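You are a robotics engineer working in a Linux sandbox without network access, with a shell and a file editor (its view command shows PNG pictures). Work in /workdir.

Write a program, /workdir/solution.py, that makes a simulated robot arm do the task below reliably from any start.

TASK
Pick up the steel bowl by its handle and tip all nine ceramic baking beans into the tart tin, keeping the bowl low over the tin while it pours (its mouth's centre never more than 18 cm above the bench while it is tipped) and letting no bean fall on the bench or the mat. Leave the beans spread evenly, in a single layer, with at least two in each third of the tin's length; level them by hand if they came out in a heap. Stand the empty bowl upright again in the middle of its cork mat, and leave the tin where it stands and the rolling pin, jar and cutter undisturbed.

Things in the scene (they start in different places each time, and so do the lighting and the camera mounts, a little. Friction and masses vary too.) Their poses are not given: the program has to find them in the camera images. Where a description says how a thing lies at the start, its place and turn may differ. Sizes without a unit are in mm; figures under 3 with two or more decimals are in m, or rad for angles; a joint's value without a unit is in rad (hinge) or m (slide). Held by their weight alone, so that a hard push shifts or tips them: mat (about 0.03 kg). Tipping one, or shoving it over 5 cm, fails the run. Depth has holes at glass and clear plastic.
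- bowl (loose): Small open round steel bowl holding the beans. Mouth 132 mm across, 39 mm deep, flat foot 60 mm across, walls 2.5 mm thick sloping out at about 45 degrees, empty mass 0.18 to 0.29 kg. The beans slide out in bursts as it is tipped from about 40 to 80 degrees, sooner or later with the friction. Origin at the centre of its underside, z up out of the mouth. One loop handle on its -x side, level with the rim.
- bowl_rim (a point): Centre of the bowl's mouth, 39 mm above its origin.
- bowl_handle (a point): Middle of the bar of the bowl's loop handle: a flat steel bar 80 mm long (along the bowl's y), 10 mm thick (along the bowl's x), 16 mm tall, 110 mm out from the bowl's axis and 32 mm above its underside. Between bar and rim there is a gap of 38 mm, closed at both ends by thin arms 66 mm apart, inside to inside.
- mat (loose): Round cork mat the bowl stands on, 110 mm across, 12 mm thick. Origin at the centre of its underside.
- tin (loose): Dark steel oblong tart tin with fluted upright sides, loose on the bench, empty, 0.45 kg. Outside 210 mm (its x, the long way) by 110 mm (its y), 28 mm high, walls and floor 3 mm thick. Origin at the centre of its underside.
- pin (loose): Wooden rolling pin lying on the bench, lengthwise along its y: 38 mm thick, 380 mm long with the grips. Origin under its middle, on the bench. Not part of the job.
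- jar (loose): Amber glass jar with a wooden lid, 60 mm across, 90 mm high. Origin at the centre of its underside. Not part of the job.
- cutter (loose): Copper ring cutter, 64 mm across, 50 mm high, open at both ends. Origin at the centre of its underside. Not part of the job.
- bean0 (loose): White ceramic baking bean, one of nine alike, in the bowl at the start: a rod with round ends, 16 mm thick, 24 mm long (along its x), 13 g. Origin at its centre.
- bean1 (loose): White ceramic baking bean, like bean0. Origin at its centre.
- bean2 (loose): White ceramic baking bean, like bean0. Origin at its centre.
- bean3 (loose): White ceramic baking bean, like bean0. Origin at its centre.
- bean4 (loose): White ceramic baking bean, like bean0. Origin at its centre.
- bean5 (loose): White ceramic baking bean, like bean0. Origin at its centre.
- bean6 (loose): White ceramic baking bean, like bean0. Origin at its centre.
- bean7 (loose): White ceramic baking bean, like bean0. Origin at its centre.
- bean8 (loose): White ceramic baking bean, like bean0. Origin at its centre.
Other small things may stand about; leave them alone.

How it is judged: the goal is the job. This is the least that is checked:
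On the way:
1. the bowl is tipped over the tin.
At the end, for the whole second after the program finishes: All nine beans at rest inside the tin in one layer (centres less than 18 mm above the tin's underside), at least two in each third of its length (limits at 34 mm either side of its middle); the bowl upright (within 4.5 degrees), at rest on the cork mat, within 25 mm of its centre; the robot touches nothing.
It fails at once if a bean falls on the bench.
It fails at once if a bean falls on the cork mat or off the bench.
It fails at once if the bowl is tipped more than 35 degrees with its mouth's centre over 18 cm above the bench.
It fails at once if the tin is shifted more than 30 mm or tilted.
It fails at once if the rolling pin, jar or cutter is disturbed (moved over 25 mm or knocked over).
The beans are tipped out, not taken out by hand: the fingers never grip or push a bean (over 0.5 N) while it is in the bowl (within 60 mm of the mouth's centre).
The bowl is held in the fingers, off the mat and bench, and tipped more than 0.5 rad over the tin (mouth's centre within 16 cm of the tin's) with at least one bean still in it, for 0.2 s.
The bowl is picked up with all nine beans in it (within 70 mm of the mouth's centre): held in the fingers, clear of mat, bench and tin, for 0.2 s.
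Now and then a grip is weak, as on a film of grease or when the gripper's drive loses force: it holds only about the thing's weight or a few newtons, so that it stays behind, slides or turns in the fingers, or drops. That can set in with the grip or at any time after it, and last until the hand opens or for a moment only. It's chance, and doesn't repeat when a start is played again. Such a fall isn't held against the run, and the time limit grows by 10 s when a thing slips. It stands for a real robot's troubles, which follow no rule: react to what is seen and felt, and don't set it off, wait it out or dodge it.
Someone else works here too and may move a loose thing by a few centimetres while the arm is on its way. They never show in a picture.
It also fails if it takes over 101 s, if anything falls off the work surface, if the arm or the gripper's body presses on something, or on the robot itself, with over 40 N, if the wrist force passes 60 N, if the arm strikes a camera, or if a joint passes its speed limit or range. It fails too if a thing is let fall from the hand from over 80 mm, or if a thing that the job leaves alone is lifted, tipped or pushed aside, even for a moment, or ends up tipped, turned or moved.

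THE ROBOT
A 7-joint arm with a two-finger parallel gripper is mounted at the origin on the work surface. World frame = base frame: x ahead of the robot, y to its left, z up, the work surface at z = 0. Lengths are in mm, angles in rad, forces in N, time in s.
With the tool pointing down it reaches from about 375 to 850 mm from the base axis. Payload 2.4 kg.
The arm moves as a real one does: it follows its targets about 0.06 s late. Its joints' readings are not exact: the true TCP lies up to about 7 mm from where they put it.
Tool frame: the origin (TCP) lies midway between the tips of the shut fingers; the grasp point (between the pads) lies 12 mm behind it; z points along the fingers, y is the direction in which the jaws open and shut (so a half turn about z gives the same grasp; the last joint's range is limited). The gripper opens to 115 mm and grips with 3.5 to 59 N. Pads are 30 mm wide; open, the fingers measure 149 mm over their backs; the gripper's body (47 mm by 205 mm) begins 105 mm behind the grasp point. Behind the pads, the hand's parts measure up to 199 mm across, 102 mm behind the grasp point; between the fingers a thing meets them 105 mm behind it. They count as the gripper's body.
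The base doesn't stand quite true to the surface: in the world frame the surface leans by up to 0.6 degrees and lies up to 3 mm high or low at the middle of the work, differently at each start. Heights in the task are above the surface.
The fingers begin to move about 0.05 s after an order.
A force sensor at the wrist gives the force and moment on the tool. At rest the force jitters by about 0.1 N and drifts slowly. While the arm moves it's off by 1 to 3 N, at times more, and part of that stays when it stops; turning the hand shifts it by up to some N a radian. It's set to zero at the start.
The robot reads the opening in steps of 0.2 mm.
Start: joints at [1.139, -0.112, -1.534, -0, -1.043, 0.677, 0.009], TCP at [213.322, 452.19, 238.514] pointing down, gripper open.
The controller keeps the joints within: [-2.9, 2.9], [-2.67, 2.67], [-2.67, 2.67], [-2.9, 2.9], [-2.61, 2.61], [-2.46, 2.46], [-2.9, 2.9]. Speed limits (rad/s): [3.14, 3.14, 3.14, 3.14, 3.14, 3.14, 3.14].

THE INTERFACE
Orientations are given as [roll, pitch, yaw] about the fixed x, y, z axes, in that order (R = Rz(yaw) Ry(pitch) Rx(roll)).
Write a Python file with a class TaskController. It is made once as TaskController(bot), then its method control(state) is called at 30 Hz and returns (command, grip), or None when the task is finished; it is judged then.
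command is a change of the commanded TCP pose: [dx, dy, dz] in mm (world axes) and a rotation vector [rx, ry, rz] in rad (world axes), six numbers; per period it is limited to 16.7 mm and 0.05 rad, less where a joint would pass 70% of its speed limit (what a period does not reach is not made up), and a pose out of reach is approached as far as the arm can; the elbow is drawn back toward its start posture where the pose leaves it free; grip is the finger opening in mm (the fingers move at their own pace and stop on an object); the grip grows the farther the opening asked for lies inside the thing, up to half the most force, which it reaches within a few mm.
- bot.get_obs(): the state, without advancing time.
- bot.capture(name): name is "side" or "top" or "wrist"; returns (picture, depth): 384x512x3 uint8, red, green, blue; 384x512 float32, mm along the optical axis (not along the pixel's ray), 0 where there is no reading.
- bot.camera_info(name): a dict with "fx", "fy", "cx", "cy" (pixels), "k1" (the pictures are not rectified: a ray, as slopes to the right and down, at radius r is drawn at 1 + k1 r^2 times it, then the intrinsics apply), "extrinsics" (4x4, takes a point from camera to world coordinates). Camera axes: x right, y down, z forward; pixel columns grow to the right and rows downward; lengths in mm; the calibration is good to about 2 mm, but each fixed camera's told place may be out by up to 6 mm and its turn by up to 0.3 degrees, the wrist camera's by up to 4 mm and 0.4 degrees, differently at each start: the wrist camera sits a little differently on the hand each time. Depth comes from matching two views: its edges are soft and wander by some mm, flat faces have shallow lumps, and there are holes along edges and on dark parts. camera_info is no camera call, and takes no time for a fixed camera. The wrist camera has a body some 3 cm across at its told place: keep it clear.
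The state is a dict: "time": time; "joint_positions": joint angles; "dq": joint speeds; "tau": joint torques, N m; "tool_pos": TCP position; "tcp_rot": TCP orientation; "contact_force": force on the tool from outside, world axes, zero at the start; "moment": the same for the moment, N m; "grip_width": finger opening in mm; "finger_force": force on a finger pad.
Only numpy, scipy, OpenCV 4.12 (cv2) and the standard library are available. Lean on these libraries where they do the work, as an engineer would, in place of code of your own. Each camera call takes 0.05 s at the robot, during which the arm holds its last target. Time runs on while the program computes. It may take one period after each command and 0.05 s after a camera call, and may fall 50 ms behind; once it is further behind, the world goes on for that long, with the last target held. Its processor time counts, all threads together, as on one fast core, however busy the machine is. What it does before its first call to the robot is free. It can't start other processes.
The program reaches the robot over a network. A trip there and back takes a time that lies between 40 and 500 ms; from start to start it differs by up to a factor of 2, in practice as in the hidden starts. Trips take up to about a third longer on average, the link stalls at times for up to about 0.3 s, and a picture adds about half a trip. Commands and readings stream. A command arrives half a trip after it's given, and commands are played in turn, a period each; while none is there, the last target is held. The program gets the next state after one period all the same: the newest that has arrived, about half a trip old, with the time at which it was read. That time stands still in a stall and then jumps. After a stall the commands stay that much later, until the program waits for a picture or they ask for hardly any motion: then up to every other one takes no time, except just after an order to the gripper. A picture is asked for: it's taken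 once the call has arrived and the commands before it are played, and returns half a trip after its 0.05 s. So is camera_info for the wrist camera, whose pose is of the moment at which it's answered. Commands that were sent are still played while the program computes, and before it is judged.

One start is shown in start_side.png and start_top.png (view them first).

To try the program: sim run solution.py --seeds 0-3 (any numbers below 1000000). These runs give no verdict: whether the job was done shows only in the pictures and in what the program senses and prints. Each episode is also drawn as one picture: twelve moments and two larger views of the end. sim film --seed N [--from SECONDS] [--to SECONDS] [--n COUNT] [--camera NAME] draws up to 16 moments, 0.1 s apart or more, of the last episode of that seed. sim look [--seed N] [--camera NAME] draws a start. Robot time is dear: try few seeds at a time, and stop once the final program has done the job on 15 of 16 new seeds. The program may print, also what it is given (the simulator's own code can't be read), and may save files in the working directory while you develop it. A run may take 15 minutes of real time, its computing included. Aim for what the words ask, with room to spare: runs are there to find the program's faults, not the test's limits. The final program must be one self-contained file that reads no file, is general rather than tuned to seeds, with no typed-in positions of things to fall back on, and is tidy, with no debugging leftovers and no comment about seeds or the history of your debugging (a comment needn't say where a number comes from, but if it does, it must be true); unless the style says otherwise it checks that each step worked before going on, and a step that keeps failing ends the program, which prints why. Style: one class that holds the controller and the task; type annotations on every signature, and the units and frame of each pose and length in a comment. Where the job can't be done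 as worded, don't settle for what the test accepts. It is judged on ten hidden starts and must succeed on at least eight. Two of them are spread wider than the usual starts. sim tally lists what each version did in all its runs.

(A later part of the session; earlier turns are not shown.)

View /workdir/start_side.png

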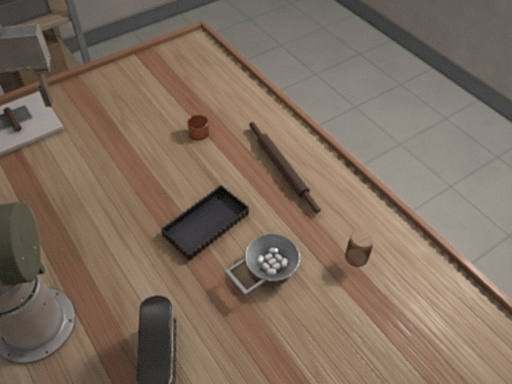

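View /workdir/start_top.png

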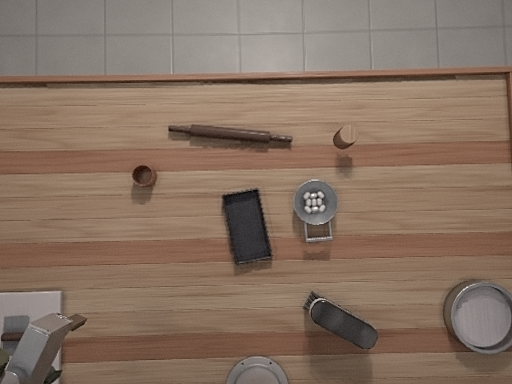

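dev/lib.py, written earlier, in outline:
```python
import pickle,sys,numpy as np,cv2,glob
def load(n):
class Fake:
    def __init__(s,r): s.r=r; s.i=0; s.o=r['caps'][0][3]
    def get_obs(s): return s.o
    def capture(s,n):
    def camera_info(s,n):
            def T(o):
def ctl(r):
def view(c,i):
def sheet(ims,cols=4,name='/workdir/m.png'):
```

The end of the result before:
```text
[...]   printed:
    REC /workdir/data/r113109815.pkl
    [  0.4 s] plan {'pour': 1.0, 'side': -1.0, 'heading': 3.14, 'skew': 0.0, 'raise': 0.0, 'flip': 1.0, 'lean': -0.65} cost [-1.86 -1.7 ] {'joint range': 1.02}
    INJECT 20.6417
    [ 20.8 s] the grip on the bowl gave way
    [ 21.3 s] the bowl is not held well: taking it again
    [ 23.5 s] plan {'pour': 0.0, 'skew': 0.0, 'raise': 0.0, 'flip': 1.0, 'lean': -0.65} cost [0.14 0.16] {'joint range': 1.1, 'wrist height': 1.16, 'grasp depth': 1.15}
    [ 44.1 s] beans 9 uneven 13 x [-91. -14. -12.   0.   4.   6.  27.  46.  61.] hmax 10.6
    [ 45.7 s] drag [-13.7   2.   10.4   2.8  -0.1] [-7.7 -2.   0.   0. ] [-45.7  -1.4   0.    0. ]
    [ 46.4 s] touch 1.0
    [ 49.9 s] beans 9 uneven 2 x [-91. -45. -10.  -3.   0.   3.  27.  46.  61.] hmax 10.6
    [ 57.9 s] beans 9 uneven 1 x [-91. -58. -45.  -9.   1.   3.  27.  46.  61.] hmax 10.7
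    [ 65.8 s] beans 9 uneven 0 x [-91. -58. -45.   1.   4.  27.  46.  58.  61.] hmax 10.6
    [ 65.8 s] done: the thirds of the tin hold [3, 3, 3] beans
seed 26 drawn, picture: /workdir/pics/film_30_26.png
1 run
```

```bash
cd /workdir; for x in b d; do awk '/INJECT/{f=1} f{print; if(n++>30)exit}' last$x.log | grep -v shift| cut -c1-140; done; cd dev; python3 - <<'E'
from lib import *
ims=[]
for n,t,k in (('r113054767',11,8),('r113109815',21,4),('r113071563',21,4)):
    r=load(n);ims+=[pic(c) for c in r['caps'] if c[0]=='wrist' and c[3]['time']>t][:k]
sheet(ims)
E
```

View /workdir/m.png

```text
    INJECT 10.5583
    [ 10.7 s] the grip on the bowl gave way
    [ 11.2 s] the bowl is not held well: taking it again
    [ 13.1 s] bowl fit [584.9 -65.8   6.3] rpy [  0.5  -5.9 -56. ] n 1218 share 1.00 h 61
    [ 13.1 s] tin fit [ 568.4 -101.     1. ] yaw 74.1 15 9 0.47
    [ 13.1 s] plan {'pour': 0.0, 'skew': 0.0, 'raise': 0.0, 'flip': -1.0, 'lean': 0.0} cost [14.04 15.05] {'grasp depth': -0.16}
    [ 16.0 s] bowl fit [584.8 -62.3   2.5] rpy [  0.9  -5.4 -56.6] n 1238 share 1.00 h 109
    [ 17.6 s] bowl fit [584.6 -61.9   2.4] rpy [  1.1  -5.4 -56.5] n 1206 share 1.00 h 115
    [ 21.6 s] bowl fit [582.3 -58.1  30.6] rpy [  1.    1.3 -57. ] n 1217 share 1.00 h 99
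    [ 21.6 s] bar in tool [-1.6  1.4  2.6] rot [179.9  -6.7 -89.4] w 9.5 ff 31.0
    [ 21.7 s] bowl fit [584.6 -61.1  30. ] rpy [  1.    1.3 -57. ] n 1076 share 0.98 h 1
    [ 21.9 s] bowl fit [582.7 -58.2  32.2] rpy [  1.    1.3 -57. ] n 2360 share 0.91 h 77
    [ 21.9 s] mat fit [510.4 217.8] was [512.9 219. ] n 1098 in 1.00
    [ 23.0 s] the grip on the bowl gave way
    [ 23.5 s] the bowl is not held well: taking it again
    [ 25.4 s] bowl fit [538.4  81.2  -2.6] rpy [  0.8   0.5 -21.2] n 1382 share 0.99 h 157
    [ 25.4 s] tin fit [567.  -98.4  -3. ] yaw 74.8 10 9 0.81
    [ 25.4 s] plan {'pour': 1.0, 'side': 1.0, 'heading': 0.0, 'skew': 0.0, 'raise': 0.0, 'flip': 1.0, 'lean': 0.65} cost [-1.85 -1.77] {'joi
    [ 29.3 s] bowl fit [535.7  81.   -4.8] rpy [ -0.2   0.5 -20.9] n 1252 share 1.00 h 137
    [ 30.8 s] bowl fit [535.7  80.5  -4.8] rpy [ -0.4   0.5 -21. ] n 1219 share 1.00 h 155
    [ 34.7 s] bowl fit [534.2  81.4  38. ] rpy [ -0.2   1.9 -21.2] n 1231 share 1.00 h 202
    [ 34.7 s] bar in tool [  0.5  -0.7 -22.9] rot [142.9  -0.8  91. ] w 9.8 ff 29.6
    [ 34.9 s] bowl fit [536.3  82.4  42. ] rpy [ -0.2   1.9 -21.2] n 1938 share 0.95 h 67
    [ 35.1 s] bowl fit [537.4  81.1  42.2] rpy [ -0.2   1.9 -21.2] n 1104 share 0.85 h 2
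    [ 35.1 s] tin fit [ 566.5 -100.9   -3. ] yaw 74.6 19 9 0.76
    [ 37.5 s] bowl fit [ 553.9 -146.7   40. ] rpy [  0.1   0.1 -15.3] n 1253 share 0.99 h 168
    [ 37.5 s] bar in tool [  0.6  -0.8 -23. ] rot [142.9  -0.8  91. ] w 9.8 ff 29.6
    [ 37.7 s] bowl fit [ 555.1 -150.2   42.9] rpy [  0.1   0.1 -15.3] n 2009 share 0.93 h 68
    INJECT 20.6417
    [ 20.8 s] the grip on the bowl gave way
    [ 21.3 s] the bowl is not held well: taking it again
    [ 23.5 s] bowl fit [ 631.3 -182.3  -12.6] rpy [ -4.    5.7 -47.3] n 1212 share 0.43 h 53
    [ 23.5 s] bowl fit [639.3 -76.2  -7.4] rpy [ 0.   0.8 25.8] n 1233 share 0.98 h 120
    [ 23.5 s] tin fit [ 641.3 -239.    -6.1] yaw 87.9 14 8 0.92
    [ 23.5 s] plan {'pour': 0.0, 'skew': 0.0, 'raise': 0.0, 'flip': 1.0, 'lean': -0.65} cost [0.14 0.16] {'joint range': 1.1, 'wrist height'
    [ 25.6 s] bowl fit [640.6 -77.8  -5.4] rpy [ 0.1  0.6 26. ] n 1299 share 1.00 h 107
    [ 27.1 s] bowl fit [641.1 -76.5  -4. ] rpy [-0.1  0.5 26.1] n 1224 share 1.00 h 117
    [ 28.2 s] bowl fit [640.6 -76.5  -4.1] rpy [ 0.2  0.6 26. ] n 1208 share 1.00 h 107
    [ 29.2 s] bowl fit [640.8 -76.7  -4.2] rpy [ 0.1  0.6 25.9] n 1207 share 1.00 h 121
    [ 33.4 s] bowl fit [639.9 -78.2  40.2] rpy [-0.3  0.9 25.8] n 1230 share 1.00 h 83
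    [ 33.4 s] bar in tool [ -0.   -0.4 -22.3] rot [-143.2   -0.2   89.8] w 9.8 ff 29.5
    [ 33.6 s] bowl fit [636.8 -76.3  36.8] rpy [-0.3  0.9 25.8] n 1802 share 0.95 h 42
    [ 33.9 s] bowl fit [639.2 -77.6  40. ] rpy [-0.3  0.9 25.8] n 1257 share 0.88 h 26
    [ 33.9 s] mat fit [495.8 259.7] was [497.5 252.5] n 1294 in 0.99
    [ 37.1 s] bowl fit [495.8 259.2  41.4] rpy [-0.2 -0.   2.7] n 1202 share 1.00 h 78
    [ 37.1 s] bar in tool [  0.1  -0.3 -22.3] rot [-143.4   -0.3   90. ] w 9.8 ff 29.5
    [ 41.0 s] bowl fit [496.5 260.6   8.2] rpy [-0.3  0.1  3.3] n 1276 share 1.00 h 83
    [ 44.1 s] tin fit [ 644.1 -235.9   -6.5] yaw 87.9 19 9 0.95
    [ 44.1 s] beans 9 uneven 13 x [-91. -14. -12.   0.   4.   6.  27.  46.  61.] hmax 10.6
    [ 45.7 s] drag [-13.7   2.   10.4   2.8  -0.1] [-7.7 -2.   0.   0. ] [-45.7  -1.4   0.    0. ]
    [ 46.4 s] touch 1.0
    [ 49.9 s] tin fit [ 643.6 -235.4   -6.7] yaw 88.0 19 9 0.97
    [ 49.9 s] beans 9 uneven 2 x [-91. -45. -10.  -3.   0.   3.  27.  46.  61.] hmax 10.6
    [ 49.9 s] move [ -3.  -14.7  10.5] merit 7.8 pick [ -3.  -14.7  -0.4  29. ] place [-58.  -12.   -0.5  37. ] room 7.0
    [ 52.8 s] taken True w 16.7 ff 29.5
    [ 54.0 s] placed w 15.5 ff 10.4
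    [ 57.9 s] tin fit [ 643.8 -235.6   -6.1] yaw 88.0 19 9 0.96
    [ 57.9 s] beans 9 uneven 1 x [-91. -58. -45.  -9.   1.   3.  27.  46.  61.] hmax 10.7
```

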